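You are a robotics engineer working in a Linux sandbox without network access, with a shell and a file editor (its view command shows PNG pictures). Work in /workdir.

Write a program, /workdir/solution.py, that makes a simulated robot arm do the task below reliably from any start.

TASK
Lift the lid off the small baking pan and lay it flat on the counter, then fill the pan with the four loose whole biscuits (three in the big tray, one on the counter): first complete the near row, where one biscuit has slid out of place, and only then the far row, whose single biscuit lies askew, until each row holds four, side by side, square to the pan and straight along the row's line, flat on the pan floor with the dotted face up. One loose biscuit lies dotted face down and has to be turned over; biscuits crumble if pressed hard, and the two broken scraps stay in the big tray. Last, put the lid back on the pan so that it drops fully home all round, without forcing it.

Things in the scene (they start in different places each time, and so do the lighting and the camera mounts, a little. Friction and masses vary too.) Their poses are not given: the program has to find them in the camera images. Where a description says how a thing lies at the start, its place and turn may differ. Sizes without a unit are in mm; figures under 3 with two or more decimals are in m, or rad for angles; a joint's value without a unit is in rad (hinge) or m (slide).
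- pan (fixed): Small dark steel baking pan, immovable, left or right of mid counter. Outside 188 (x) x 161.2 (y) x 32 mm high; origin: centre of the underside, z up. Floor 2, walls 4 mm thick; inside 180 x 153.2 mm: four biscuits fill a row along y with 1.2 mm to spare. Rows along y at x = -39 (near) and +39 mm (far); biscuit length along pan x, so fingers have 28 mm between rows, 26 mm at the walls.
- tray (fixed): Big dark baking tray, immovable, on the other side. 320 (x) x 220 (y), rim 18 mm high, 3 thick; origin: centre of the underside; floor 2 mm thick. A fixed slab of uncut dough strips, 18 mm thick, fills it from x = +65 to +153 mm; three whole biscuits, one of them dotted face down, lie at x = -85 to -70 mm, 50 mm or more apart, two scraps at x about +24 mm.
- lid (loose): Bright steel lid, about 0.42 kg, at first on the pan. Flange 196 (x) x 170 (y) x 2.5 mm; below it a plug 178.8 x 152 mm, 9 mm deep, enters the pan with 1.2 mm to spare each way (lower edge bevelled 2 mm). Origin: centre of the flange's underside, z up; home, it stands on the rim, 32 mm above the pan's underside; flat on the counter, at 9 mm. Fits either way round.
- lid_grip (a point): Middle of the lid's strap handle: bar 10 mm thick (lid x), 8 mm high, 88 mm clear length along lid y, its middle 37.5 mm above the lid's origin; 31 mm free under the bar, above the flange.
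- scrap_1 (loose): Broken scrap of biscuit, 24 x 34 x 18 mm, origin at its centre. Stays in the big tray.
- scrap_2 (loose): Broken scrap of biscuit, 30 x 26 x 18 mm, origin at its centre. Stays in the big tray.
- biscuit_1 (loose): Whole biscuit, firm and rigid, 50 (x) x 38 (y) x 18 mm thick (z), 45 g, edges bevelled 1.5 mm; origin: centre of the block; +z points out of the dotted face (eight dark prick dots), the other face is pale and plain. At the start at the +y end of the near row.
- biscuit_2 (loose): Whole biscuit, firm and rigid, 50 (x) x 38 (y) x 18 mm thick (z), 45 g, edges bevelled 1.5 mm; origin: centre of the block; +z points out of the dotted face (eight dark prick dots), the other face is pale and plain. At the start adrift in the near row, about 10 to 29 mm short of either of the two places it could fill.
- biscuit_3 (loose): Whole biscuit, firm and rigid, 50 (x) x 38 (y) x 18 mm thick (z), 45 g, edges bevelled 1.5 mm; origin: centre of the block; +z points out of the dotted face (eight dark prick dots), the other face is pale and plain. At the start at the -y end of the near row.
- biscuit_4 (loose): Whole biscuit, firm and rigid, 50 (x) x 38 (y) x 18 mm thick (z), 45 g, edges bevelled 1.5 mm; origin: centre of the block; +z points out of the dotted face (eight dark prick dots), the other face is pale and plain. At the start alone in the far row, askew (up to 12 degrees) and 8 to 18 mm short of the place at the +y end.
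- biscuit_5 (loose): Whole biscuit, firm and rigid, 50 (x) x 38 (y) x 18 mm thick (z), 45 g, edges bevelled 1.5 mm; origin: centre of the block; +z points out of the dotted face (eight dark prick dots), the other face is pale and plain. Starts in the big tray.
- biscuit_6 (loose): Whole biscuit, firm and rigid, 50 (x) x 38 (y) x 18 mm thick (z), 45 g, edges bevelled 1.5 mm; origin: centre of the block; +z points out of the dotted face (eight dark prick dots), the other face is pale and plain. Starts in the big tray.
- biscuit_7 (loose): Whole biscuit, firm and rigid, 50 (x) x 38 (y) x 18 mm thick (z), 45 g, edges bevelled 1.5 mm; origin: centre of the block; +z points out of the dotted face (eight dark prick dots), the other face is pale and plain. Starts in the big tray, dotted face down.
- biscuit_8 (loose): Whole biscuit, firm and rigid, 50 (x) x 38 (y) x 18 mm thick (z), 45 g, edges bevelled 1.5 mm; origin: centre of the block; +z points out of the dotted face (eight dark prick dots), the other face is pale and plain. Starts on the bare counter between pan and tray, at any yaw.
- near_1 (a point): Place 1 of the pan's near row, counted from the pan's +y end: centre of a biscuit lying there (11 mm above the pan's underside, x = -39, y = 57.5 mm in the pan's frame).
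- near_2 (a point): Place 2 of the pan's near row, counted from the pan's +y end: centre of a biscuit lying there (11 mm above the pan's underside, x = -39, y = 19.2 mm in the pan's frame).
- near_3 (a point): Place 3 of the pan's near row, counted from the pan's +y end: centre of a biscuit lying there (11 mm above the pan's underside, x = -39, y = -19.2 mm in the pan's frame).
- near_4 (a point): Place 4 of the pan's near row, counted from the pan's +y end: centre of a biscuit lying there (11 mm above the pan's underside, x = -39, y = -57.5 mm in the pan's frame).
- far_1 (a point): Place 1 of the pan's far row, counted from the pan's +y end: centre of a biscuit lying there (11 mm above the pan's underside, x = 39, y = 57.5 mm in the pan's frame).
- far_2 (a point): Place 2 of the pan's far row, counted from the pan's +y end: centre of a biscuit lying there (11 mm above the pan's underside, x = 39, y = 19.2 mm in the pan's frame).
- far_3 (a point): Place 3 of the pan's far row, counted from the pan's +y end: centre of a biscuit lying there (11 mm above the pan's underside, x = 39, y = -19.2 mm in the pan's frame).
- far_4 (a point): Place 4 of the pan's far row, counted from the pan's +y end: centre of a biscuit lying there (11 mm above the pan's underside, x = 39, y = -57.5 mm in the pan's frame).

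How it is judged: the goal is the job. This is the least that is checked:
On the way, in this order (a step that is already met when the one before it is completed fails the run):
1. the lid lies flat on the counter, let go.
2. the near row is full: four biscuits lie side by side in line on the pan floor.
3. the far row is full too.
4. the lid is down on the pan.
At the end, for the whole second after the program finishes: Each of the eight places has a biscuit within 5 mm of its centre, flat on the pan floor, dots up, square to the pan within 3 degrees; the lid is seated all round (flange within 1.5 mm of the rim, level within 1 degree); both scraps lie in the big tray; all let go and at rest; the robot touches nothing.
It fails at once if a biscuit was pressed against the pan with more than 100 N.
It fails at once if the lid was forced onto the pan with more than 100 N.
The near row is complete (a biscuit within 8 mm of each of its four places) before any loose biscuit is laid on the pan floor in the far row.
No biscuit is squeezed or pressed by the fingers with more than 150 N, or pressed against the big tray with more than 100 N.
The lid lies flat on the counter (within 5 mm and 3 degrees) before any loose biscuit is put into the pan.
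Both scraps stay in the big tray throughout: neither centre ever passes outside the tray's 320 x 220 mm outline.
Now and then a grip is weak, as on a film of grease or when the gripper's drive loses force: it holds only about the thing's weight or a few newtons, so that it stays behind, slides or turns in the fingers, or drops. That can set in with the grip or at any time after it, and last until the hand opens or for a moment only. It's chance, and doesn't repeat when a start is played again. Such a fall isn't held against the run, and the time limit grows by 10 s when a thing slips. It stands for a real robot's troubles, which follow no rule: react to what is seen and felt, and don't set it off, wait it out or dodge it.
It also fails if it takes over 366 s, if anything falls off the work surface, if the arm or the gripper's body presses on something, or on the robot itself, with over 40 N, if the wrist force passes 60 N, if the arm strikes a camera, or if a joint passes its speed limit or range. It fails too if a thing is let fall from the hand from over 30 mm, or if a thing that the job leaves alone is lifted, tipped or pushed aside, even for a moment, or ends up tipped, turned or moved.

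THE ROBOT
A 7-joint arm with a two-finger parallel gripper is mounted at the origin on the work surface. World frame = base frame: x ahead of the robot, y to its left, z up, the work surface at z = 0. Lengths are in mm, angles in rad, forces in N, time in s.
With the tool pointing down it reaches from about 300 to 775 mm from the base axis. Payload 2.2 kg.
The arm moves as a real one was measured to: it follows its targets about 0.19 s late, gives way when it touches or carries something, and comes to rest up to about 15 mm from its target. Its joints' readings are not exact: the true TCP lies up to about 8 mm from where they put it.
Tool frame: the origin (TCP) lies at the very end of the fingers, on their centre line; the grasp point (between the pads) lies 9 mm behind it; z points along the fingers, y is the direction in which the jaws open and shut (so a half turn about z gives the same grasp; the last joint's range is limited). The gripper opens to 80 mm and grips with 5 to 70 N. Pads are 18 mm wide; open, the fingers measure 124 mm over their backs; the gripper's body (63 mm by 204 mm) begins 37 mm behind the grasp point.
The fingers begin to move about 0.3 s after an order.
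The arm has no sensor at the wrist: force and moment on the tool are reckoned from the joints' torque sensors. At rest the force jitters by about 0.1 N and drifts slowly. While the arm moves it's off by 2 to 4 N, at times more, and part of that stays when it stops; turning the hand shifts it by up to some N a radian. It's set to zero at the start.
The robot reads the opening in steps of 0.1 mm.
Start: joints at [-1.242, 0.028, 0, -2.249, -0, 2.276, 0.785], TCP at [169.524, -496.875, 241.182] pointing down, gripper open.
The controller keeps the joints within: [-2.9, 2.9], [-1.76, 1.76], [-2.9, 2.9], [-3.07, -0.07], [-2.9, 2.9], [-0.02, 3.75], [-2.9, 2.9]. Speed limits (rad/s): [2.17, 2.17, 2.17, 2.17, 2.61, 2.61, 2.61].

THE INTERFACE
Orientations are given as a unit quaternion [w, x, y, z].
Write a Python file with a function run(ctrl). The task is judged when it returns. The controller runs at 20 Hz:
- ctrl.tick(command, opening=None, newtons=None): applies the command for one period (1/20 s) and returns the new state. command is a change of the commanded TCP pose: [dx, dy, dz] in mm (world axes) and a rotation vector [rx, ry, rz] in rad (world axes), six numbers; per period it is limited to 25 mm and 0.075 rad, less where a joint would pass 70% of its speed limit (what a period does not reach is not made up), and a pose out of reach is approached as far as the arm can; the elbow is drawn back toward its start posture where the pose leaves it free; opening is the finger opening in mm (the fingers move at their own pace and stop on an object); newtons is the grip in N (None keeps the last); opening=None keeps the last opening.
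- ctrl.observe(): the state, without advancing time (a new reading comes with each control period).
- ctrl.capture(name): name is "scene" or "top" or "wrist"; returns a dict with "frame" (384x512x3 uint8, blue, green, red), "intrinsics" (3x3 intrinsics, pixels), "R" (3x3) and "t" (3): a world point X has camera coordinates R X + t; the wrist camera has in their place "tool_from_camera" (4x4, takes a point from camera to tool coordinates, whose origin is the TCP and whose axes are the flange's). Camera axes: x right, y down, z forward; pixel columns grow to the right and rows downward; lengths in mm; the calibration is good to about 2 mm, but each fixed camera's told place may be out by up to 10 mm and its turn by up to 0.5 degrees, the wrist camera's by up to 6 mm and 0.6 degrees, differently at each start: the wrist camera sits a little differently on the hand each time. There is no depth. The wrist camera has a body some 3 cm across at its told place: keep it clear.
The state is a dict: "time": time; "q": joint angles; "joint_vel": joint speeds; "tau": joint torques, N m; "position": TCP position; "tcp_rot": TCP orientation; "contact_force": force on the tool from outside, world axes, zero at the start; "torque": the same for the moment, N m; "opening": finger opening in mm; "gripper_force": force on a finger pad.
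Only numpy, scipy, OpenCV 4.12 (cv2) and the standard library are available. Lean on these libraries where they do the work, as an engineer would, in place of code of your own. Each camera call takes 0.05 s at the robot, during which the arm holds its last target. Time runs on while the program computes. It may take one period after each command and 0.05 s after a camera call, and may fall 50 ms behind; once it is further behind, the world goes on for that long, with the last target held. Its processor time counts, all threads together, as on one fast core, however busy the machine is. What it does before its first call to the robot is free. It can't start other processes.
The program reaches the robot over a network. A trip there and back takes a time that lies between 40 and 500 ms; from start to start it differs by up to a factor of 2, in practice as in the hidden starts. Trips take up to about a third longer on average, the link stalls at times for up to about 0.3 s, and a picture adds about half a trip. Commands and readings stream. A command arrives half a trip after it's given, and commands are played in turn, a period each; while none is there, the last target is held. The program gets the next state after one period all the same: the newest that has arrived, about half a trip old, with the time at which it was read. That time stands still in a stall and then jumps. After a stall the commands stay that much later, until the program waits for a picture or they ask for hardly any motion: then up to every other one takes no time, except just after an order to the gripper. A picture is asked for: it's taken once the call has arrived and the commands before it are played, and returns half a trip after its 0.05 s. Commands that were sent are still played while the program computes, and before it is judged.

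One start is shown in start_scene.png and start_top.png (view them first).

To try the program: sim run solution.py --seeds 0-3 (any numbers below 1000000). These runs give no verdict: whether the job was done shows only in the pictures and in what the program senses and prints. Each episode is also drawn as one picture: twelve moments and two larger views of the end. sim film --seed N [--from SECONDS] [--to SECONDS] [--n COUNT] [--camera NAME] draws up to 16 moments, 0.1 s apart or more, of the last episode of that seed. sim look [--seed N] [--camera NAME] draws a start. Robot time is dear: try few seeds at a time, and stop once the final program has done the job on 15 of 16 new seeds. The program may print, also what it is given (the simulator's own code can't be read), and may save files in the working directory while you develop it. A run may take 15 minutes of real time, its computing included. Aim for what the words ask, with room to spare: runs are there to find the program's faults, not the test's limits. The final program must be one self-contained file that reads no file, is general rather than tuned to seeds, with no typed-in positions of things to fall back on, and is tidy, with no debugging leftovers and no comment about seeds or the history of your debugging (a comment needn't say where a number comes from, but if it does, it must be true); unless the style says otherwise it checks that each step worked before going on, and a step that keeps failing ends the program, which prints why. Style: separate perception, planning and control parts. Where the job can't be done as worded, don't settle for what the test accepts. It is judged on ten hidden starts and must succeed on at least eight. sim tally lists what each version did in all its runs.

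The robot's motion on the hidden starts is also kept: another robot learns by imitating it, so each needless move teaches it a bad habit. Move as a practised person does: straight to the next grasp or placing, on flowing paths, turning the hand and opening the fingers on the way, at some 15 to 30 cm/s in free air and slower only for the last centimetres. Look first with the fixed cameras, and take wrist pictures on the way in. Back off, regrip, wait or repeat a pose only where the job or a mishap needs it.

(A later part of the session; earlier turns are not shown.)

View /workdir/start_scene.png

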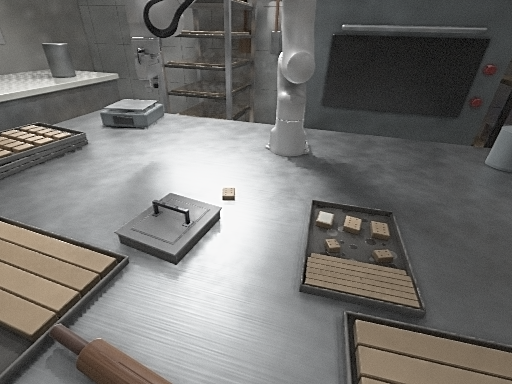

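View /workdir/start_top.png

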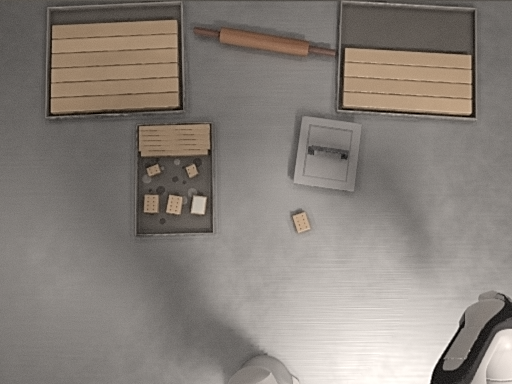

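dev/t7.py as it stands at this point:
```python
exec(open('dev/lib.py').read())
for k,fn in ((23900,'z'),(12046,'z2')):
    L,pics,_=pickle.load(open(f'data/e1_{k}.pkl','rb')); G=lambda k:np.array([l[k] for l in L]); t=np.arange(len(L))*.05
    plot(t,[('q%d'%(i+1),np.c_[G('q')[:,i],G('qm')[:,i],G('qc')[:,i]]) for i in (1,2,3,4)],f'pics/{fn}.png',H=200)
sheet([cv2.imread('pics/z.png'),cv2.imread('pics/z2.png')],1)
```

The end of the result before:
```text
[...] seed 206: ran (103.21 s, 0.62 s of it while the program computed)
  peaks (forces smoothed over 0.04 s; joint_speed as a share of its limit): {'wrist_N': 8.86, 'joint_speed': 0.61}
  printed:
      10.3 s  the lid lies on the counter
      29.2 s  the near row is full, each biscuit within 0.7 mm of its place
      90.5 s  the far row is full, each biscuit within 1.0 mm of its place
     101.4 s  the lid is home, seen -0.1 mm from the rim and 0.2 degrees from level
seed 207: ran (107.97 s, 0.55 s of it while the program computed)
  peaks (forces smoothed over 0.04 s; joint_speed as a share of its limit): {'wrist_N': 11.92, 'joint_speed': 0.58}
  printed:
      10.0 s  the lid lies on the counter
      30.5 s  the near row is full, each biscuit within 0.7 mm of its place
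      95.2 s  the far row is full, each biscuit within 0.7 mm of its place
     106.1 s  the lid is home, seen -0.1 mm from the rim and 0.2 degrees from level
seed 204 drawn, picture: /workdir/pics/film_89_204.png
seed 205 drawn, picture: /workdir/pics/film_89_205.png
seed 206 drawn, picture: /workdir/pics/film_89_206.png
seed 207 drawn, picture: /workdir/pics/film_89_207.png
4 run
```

```bash
cd /workdir && sim run solution.py --seeds 208-211 2>&1| cut -c1-200
```

```bash
cd /workdir && sim run solution.py --seeds 212-215 2>&1| cut -c1-200
```

```text
seed 208: ran (100.35 s, 0.64 s of it while the program computed)
  peaks (forces smoothed over 0.04 s; joint_speed as a share of its limit): {'wrist_N': 10.51, 'joint_speed': 0.6}
  printed:
      10.0 s  the lid lies on the counter
      28.8 s  the near row is full, each biscuit within 0.6 mm of its place
      88.3 s  the far row is full, each biscuit within 1.9 mm of its place
      98.5 s  the lid is home, seen -0.2 mm from the rim and 0.1 degrees from level
seed 209: ran (102.82 s, 0.62 s of it while the program computed)
  peaks (forces smoothed over 0.04 s; joint_speed as a share of its limit): {'wrist_N': 13.45, 'joint_speed': 0.62}
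  printed:
      10.3 s  the lid lies on the counter
      30.4 s  the near row is full, each biscuit within 0.8 mm of its place
      91.0 s  the far row is full, each biscuit within 0.7 mm of its place
     101.0 s  the lid is home, seen +0.1 mm from the rim and 0.2 degrees from level
seed 210: ran (109.23 s, 0.69 s of it while the program computed)
  peaks (forces smoothed over 0.04 s; joint_speed as a share of its limit): {'wrist_N': 15.53, 'joint_speed': 0.65}
  printed:
       8.1 s  lid: dropped, looking for it again
      14.8 s  the lid lies on the counter
      34.5 s  the near row is full, each biscuit within 0.4 mm of its place
      84.3 s  biscuit: dropped, looking for it again
      96.9 s  the far row is full, each biscuit within 0.4 mm of its place
     107.4 s  the lid is home, seen +0.0 mm from the rim and 0.2 degrees from level
seed 211: ran (109.91 s, 0.64 s of it while the program computed)
  peaks (forces smoothed over 0.04 s; joint_speed as a share of its limit): {'wrist_N': 11.45, 'joint_speed': 0.62}
  printed:
      10.0 s  the lid lies on the counter
      29.8 s  the near row is full, each biscuit within 0.8 mm of its place
      41.8 s  biscuit: dropped, looking for it again
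      97.7 s  the far row is full, each biscuit within 1.3 mm of its place
     107.9 s  the lid is home, seen -0.1 mm from the rim and 0.2 degrees from level
seed 208 drawn, picture: /workdir/pics/film_93_208.png
seed 209 drawn, picture: /workdir/pics/film_93_209.png
seed 210 drawn, picture: /workdir/pics/film_93_210.png
seed 211 drawn, picture: /workdir/pics/film_93_211.png
4 run
```

```text
seed 212: ran (99.73 s, 0.57 s of it while the program computed)
  peaks (forces smoothed over 0.04 s; joint_speed as a share of its limit): {'wrist_N': 8.74, 'joint_speed': 0.64}
  printed:
       9.6 s  the lid lies on the counter
      28.8 s  the near row is full, each biscuit within 0.4 mm of its place
      87.8 s  the far row is full, each biscuit within 0.6 mm of its place
      98.0 s  the lid is home, seen +0.2 mm from the rim and 0.1 degrees from level
seed 213: ran (105.03 s, 0.53 s of it while the program computed)
  peaks (forces smoothed over 0.04 s; joint_speed as a share of its limit): {'wrist_N': 11.21, 'joint_speed': 0.56}
  printed:
      10.9 s  the lid lies on the counter
      31.3 s  the near row is full, each biscuit within 1.7 mm of its place
      92.2 s  the far row is full, each biscuit within 0.7 mm of its place
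     103.2 s  the lid is home, seen +0.3 mm from the rim and 0.0 degrees from level
seed 214: ran (220.04 s, 1.95 s of it while the program computed)
  peaks (forces smoothed over 0.04 s; joint_speed as a share of its limit): {'wrist_N': 15.03, 'joint_speed': 0.61}
  printed:
       9.7 s  the lid lies on the counter
      28.2 s  the near row is full, each biscuit within 0.8 mm of its place
      83.8 s  the biscuit has turned in the fingers, setting it down
      91.0 s  biscuit: dropped, looking for it again
      98.6 s  the biscuit has turned in the fingers, setting it down
     107.7 s  the biscuit has turned in the fingers, setting it down
     116.7 s  the biscuit has turned in the fingers, setting it down
     125.8 s  the biscuit has turned in the fingers, setting it down
     134.6 s  the biscuit has turned in the fingers, setting it down
     143.3 s  the biscuit has turned in the fingers, setting it down
     152.3 s  the biscuit has turned in the fingers, setting it down
     161.2 s  the biscuit has turned in the fingers, setting it down
     170.1 s  the biscuit has turned in the fingers, setting it down
     178.8 s  the biscuit has turned in the fingers, setting it down
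     187.7 s  the biscuit has turned in the fingers, setting it down
     196.8 s  the biscuit has turned in the fingers, setting it down
     206.0 s  the biscuit has turned in the fingers, setting it down
     214.9 s  the biscuit has turned in the fingers, setting it down
     218.1 s  stopped: the far row could not be completed
seed 215: ran (104.26 s, 0.58 s of it while the program computed)
  peaks (forces smoothed over 0.04 s; joint_speed as a share of its limit): {'wrist_N': 11.35, 'joint_speed': 0.61}
  printed:
       9.2 s  the lid lies on the counter
      33.3 s  the near row is full, each biscuit within 0.7 mm of its place
      92.7 s  the far row is full, each biscuit within 0.7 mm of its place
     102.5 s  the lid is home, seen +0.1 mm from the rim and 0.2 degrees from level
seed 212 drawn, picture: /workdir/pics/film_97_212.png
seed 213 drawn, picture: /workdir/pics/film_97_213.png
seed 214 drawn, picture: /workdir/pics/film_97_214.png
seed 215 drawn, picture: /workdir/pics/film_97_215.png
4 run
```

```bash
cd /workdir && sim film --seed 214 --from 107.3 --to 116.5 --n 4 --camera wrist; sim film --seed 214 --from 82.9 --to 83.5 --n 2 --camera wrist
```

```text
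picture: /workdir/pics/part_1_214.png
picture: /workdir/pics/part_2_214.png
```

View /workdir/pics/part_1_214.png

View /workdir/pics/part_2_214.png

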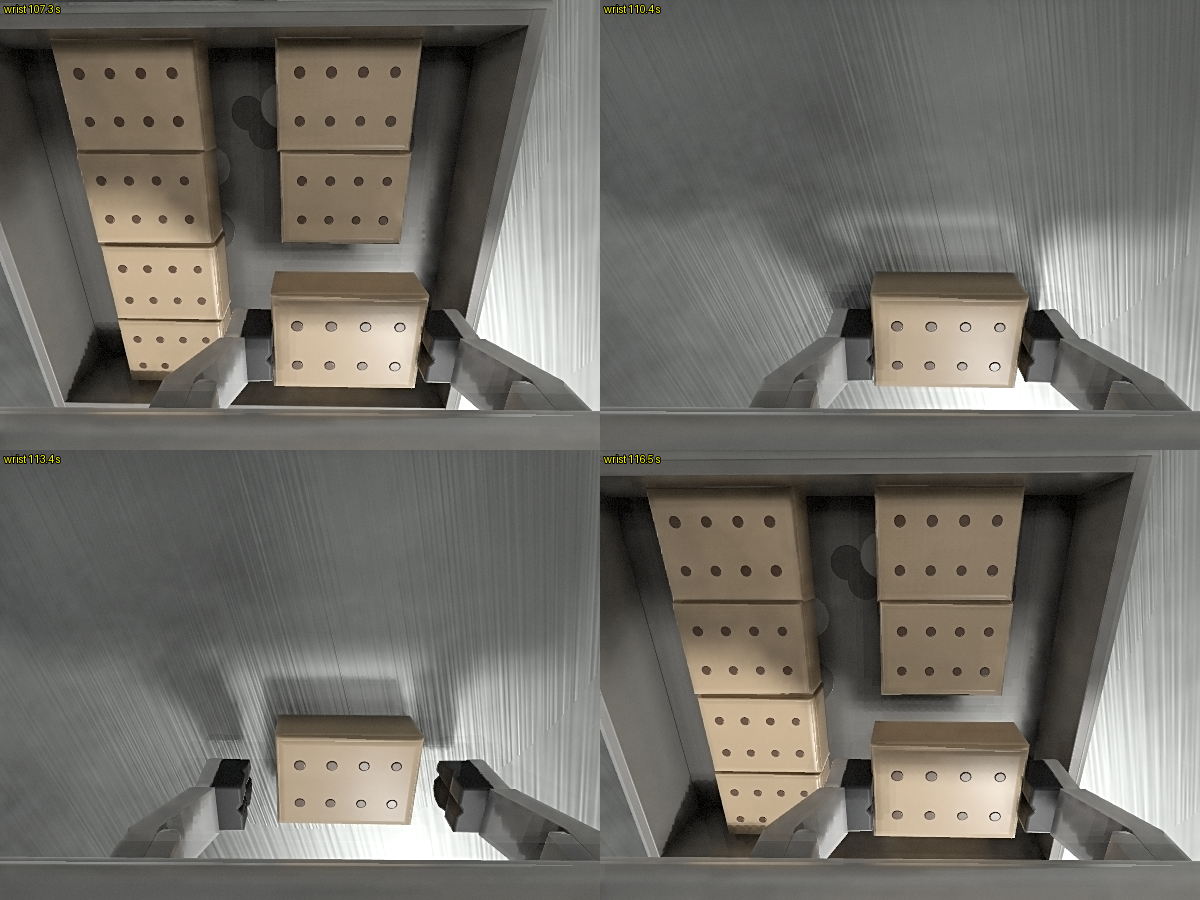

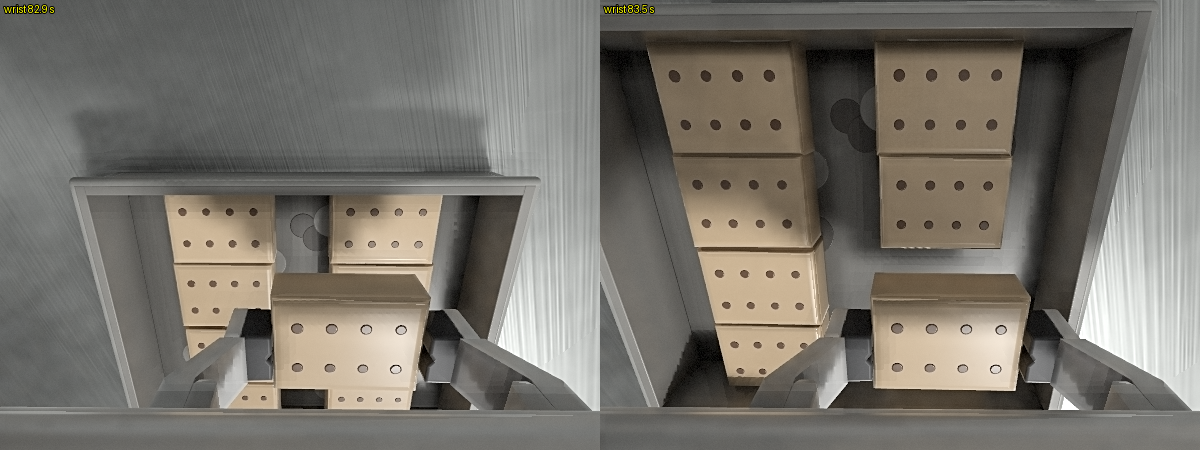

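```bash
cd /workdir && cat > dev/t40.py <<'E'
import subprocess,cv2,numpy as np,glob
T={200:89.8,201:85.8,202:92.0,203:89.2,204:92.7,205:96.5,206:90.5,207:95.2,208:88.3,209:91.0,210:96.9,211:97.7,212:87.8,213:92.2,215:92.7}
A=[];B=[]
for s,t in T.items():
    o=subprocess.run(f'sim film --seed {s} --from {t-.1:.1f} --to {t:.1f} --n 2 --camera wrist',shell=True,capture_output=True,text=True).stdout
    im=cv2.imread(o.split()[-1]); a=cv2.resize(im[:,im.shape[1]//2:],(440,330),interpolation=cv2.INTER_AREA); cv2.putText(a,str(s),(380,20),0,.6,(0,255,255),2); A.append(a)
    f=cv2.imread(glob.glob(f'pics/film_*_{s}.png')[-1]); b=np.hstack([cv2.resize(f[450:675,900:],(300,225)),cv2.resize(f[675:,600:],(300,225),interpolation=cv2.INTER_AREA)]); cv2.putText(b,str(s),(250,20),0,.6,(0,255,255),2); B.append(b)
A.append(A[0]*0)
cv2.imwrite('pics/z.png',np.vstack([np.hstack(A[i:i+4]) for i in range(0,16,4)])); cv2.imwrite('pics/z2.png',np.vstack([np.hstack(B[i:i+3]) for i in range(0,15,3)]))
E
python3 dev/t40.py; md5sum solution.py; sim tally | tail -25 | cut -c1-220
```

View /workdir/pics/z.png

View /workdir/pics/z2.png

```text
a99cd0ea52f63d1138c4036f1d335ea7  solution.py
versions 1-3: 10 runs
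version 4, dev/_e1.py: 3 runs, on seeds 0-2; peak wrist force 0 N, highest fall 0 mm
version 5, dev/_e1.py: 3 runs, on seeds 0-2; peak wrist force 17 N, highest fall 0 mm
version 6, dev/_e2.py: 1 runs, on seeds 1; peak wrist force 16 N, highest fall 0 mm
version 7, dev/_full.py: 5 runs, on seeds 0-4; peak wrist force 12 N, highest fall 2 mm
version 8, dev/_full.py: 3 runs, on seeds 5-7; peak wrist force 13 N, highest fall 0 mm
version 9, dev/p3.py: 40 runs, on seeds 100-139; peak wrist force 0 N, highest fall 0 mm
version 10, dev/_full.py: 4 runs, on seeds 100-103; peak wrist force 18 N, highest fall 36 mm
version 11, dev/_full.py: 4 runs, on seeds 100,104-106; peak wrist force 14 N, highest fall 22 mm
version 12, dev/_full.py: 3 runs, on seeds 107-109; peak wrist force 13 N, highest fall 40 mm
version 13, dev/_full.py: 3 runs, on seeds 107-108,110; peak wrist force 17 N, highest fall 16 mm
version 14, dev/_full.py: 2 runs, on seeds 110-111; peak wrist force 12 N, highest fall 24 mm
version 15, solution.py as it stands: 16 runs, on seeds 200-215; peak wrist force 16 N, highest fall 0 mm
```

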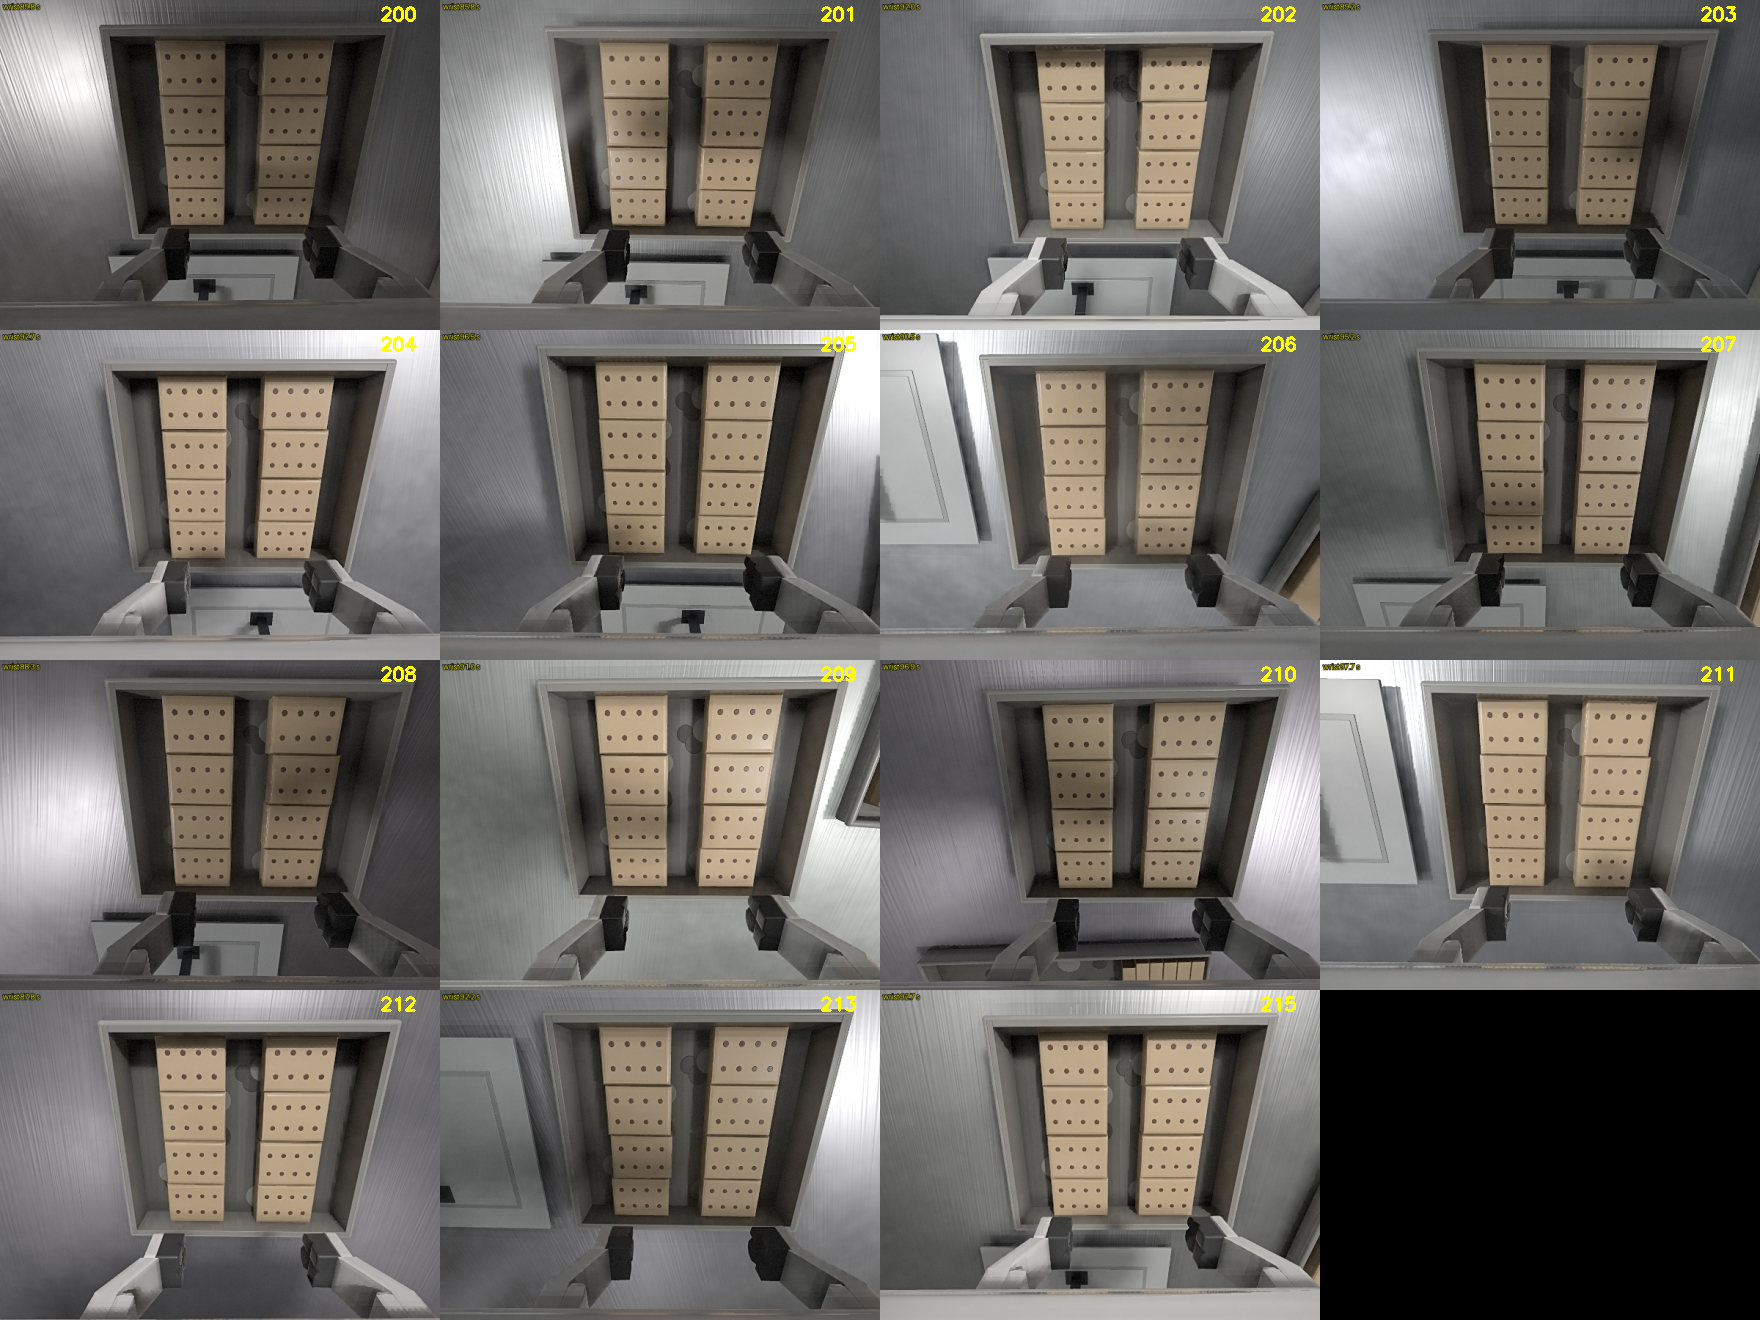

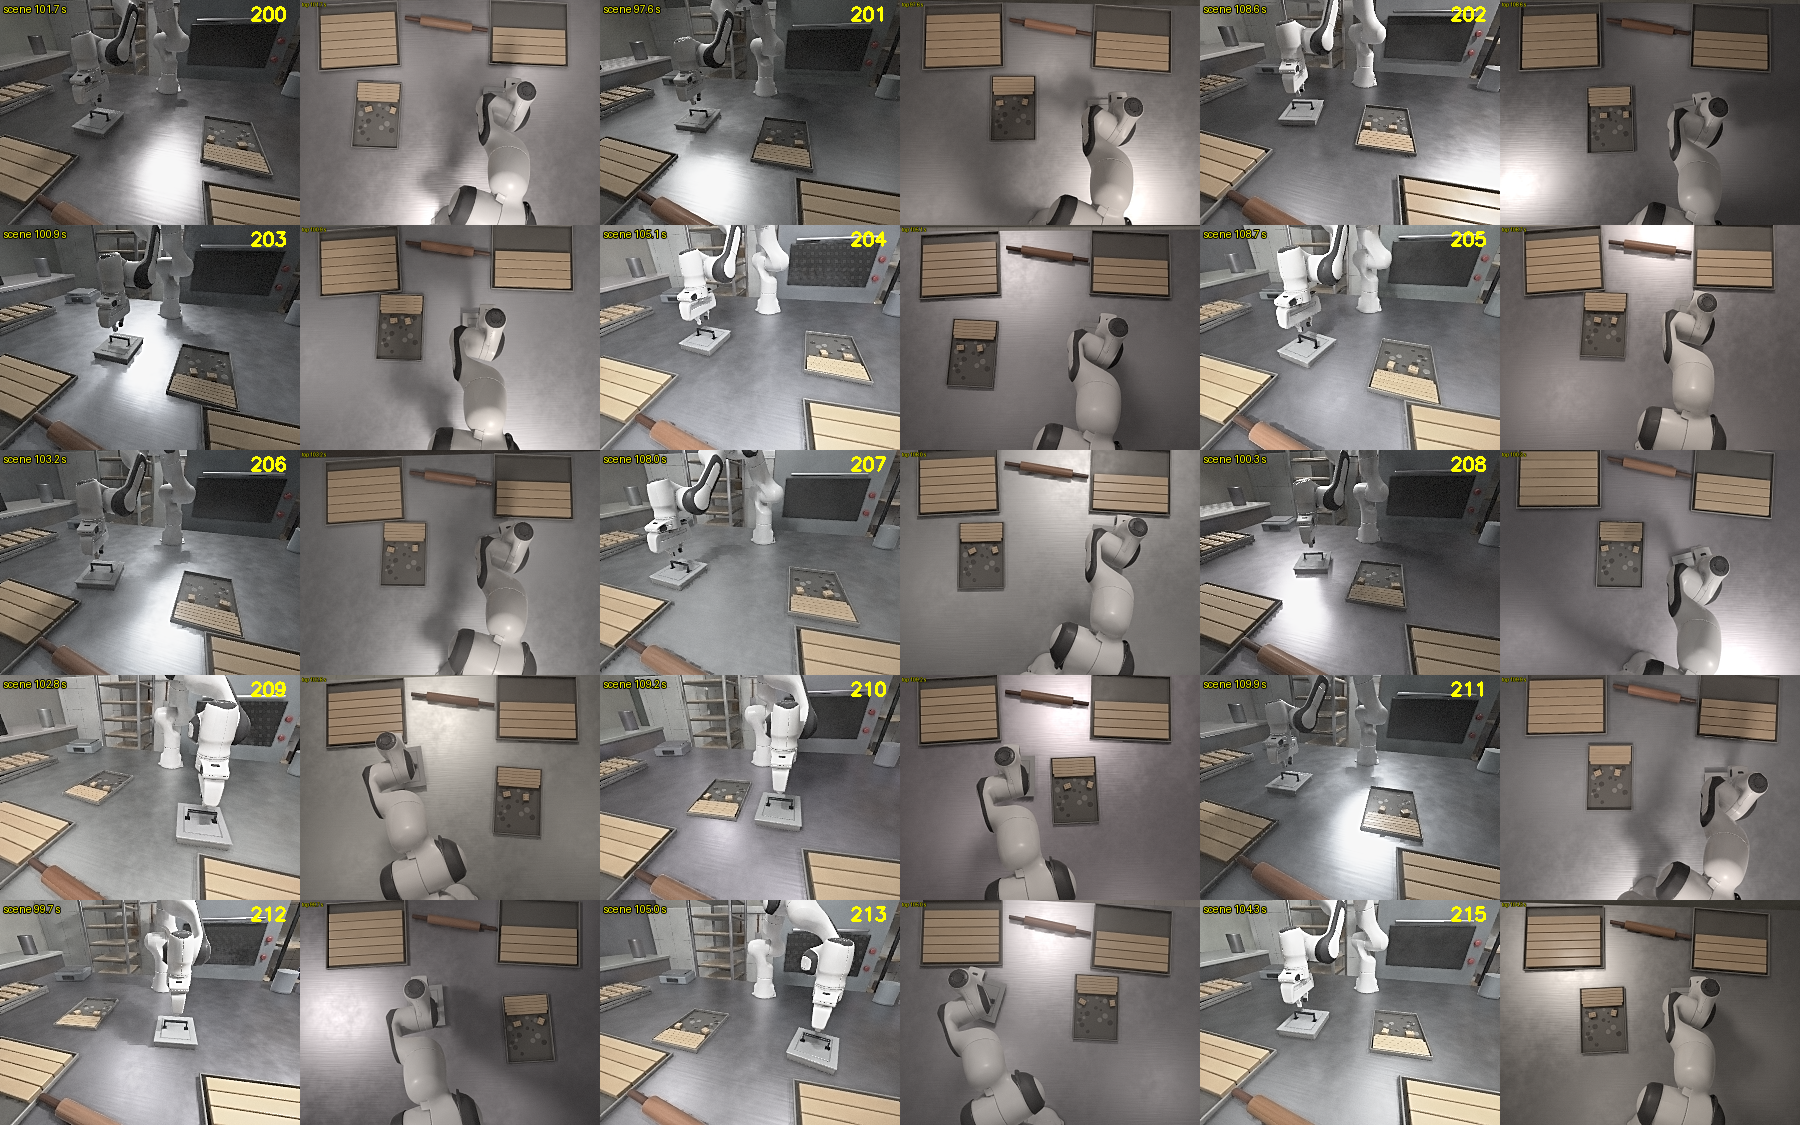

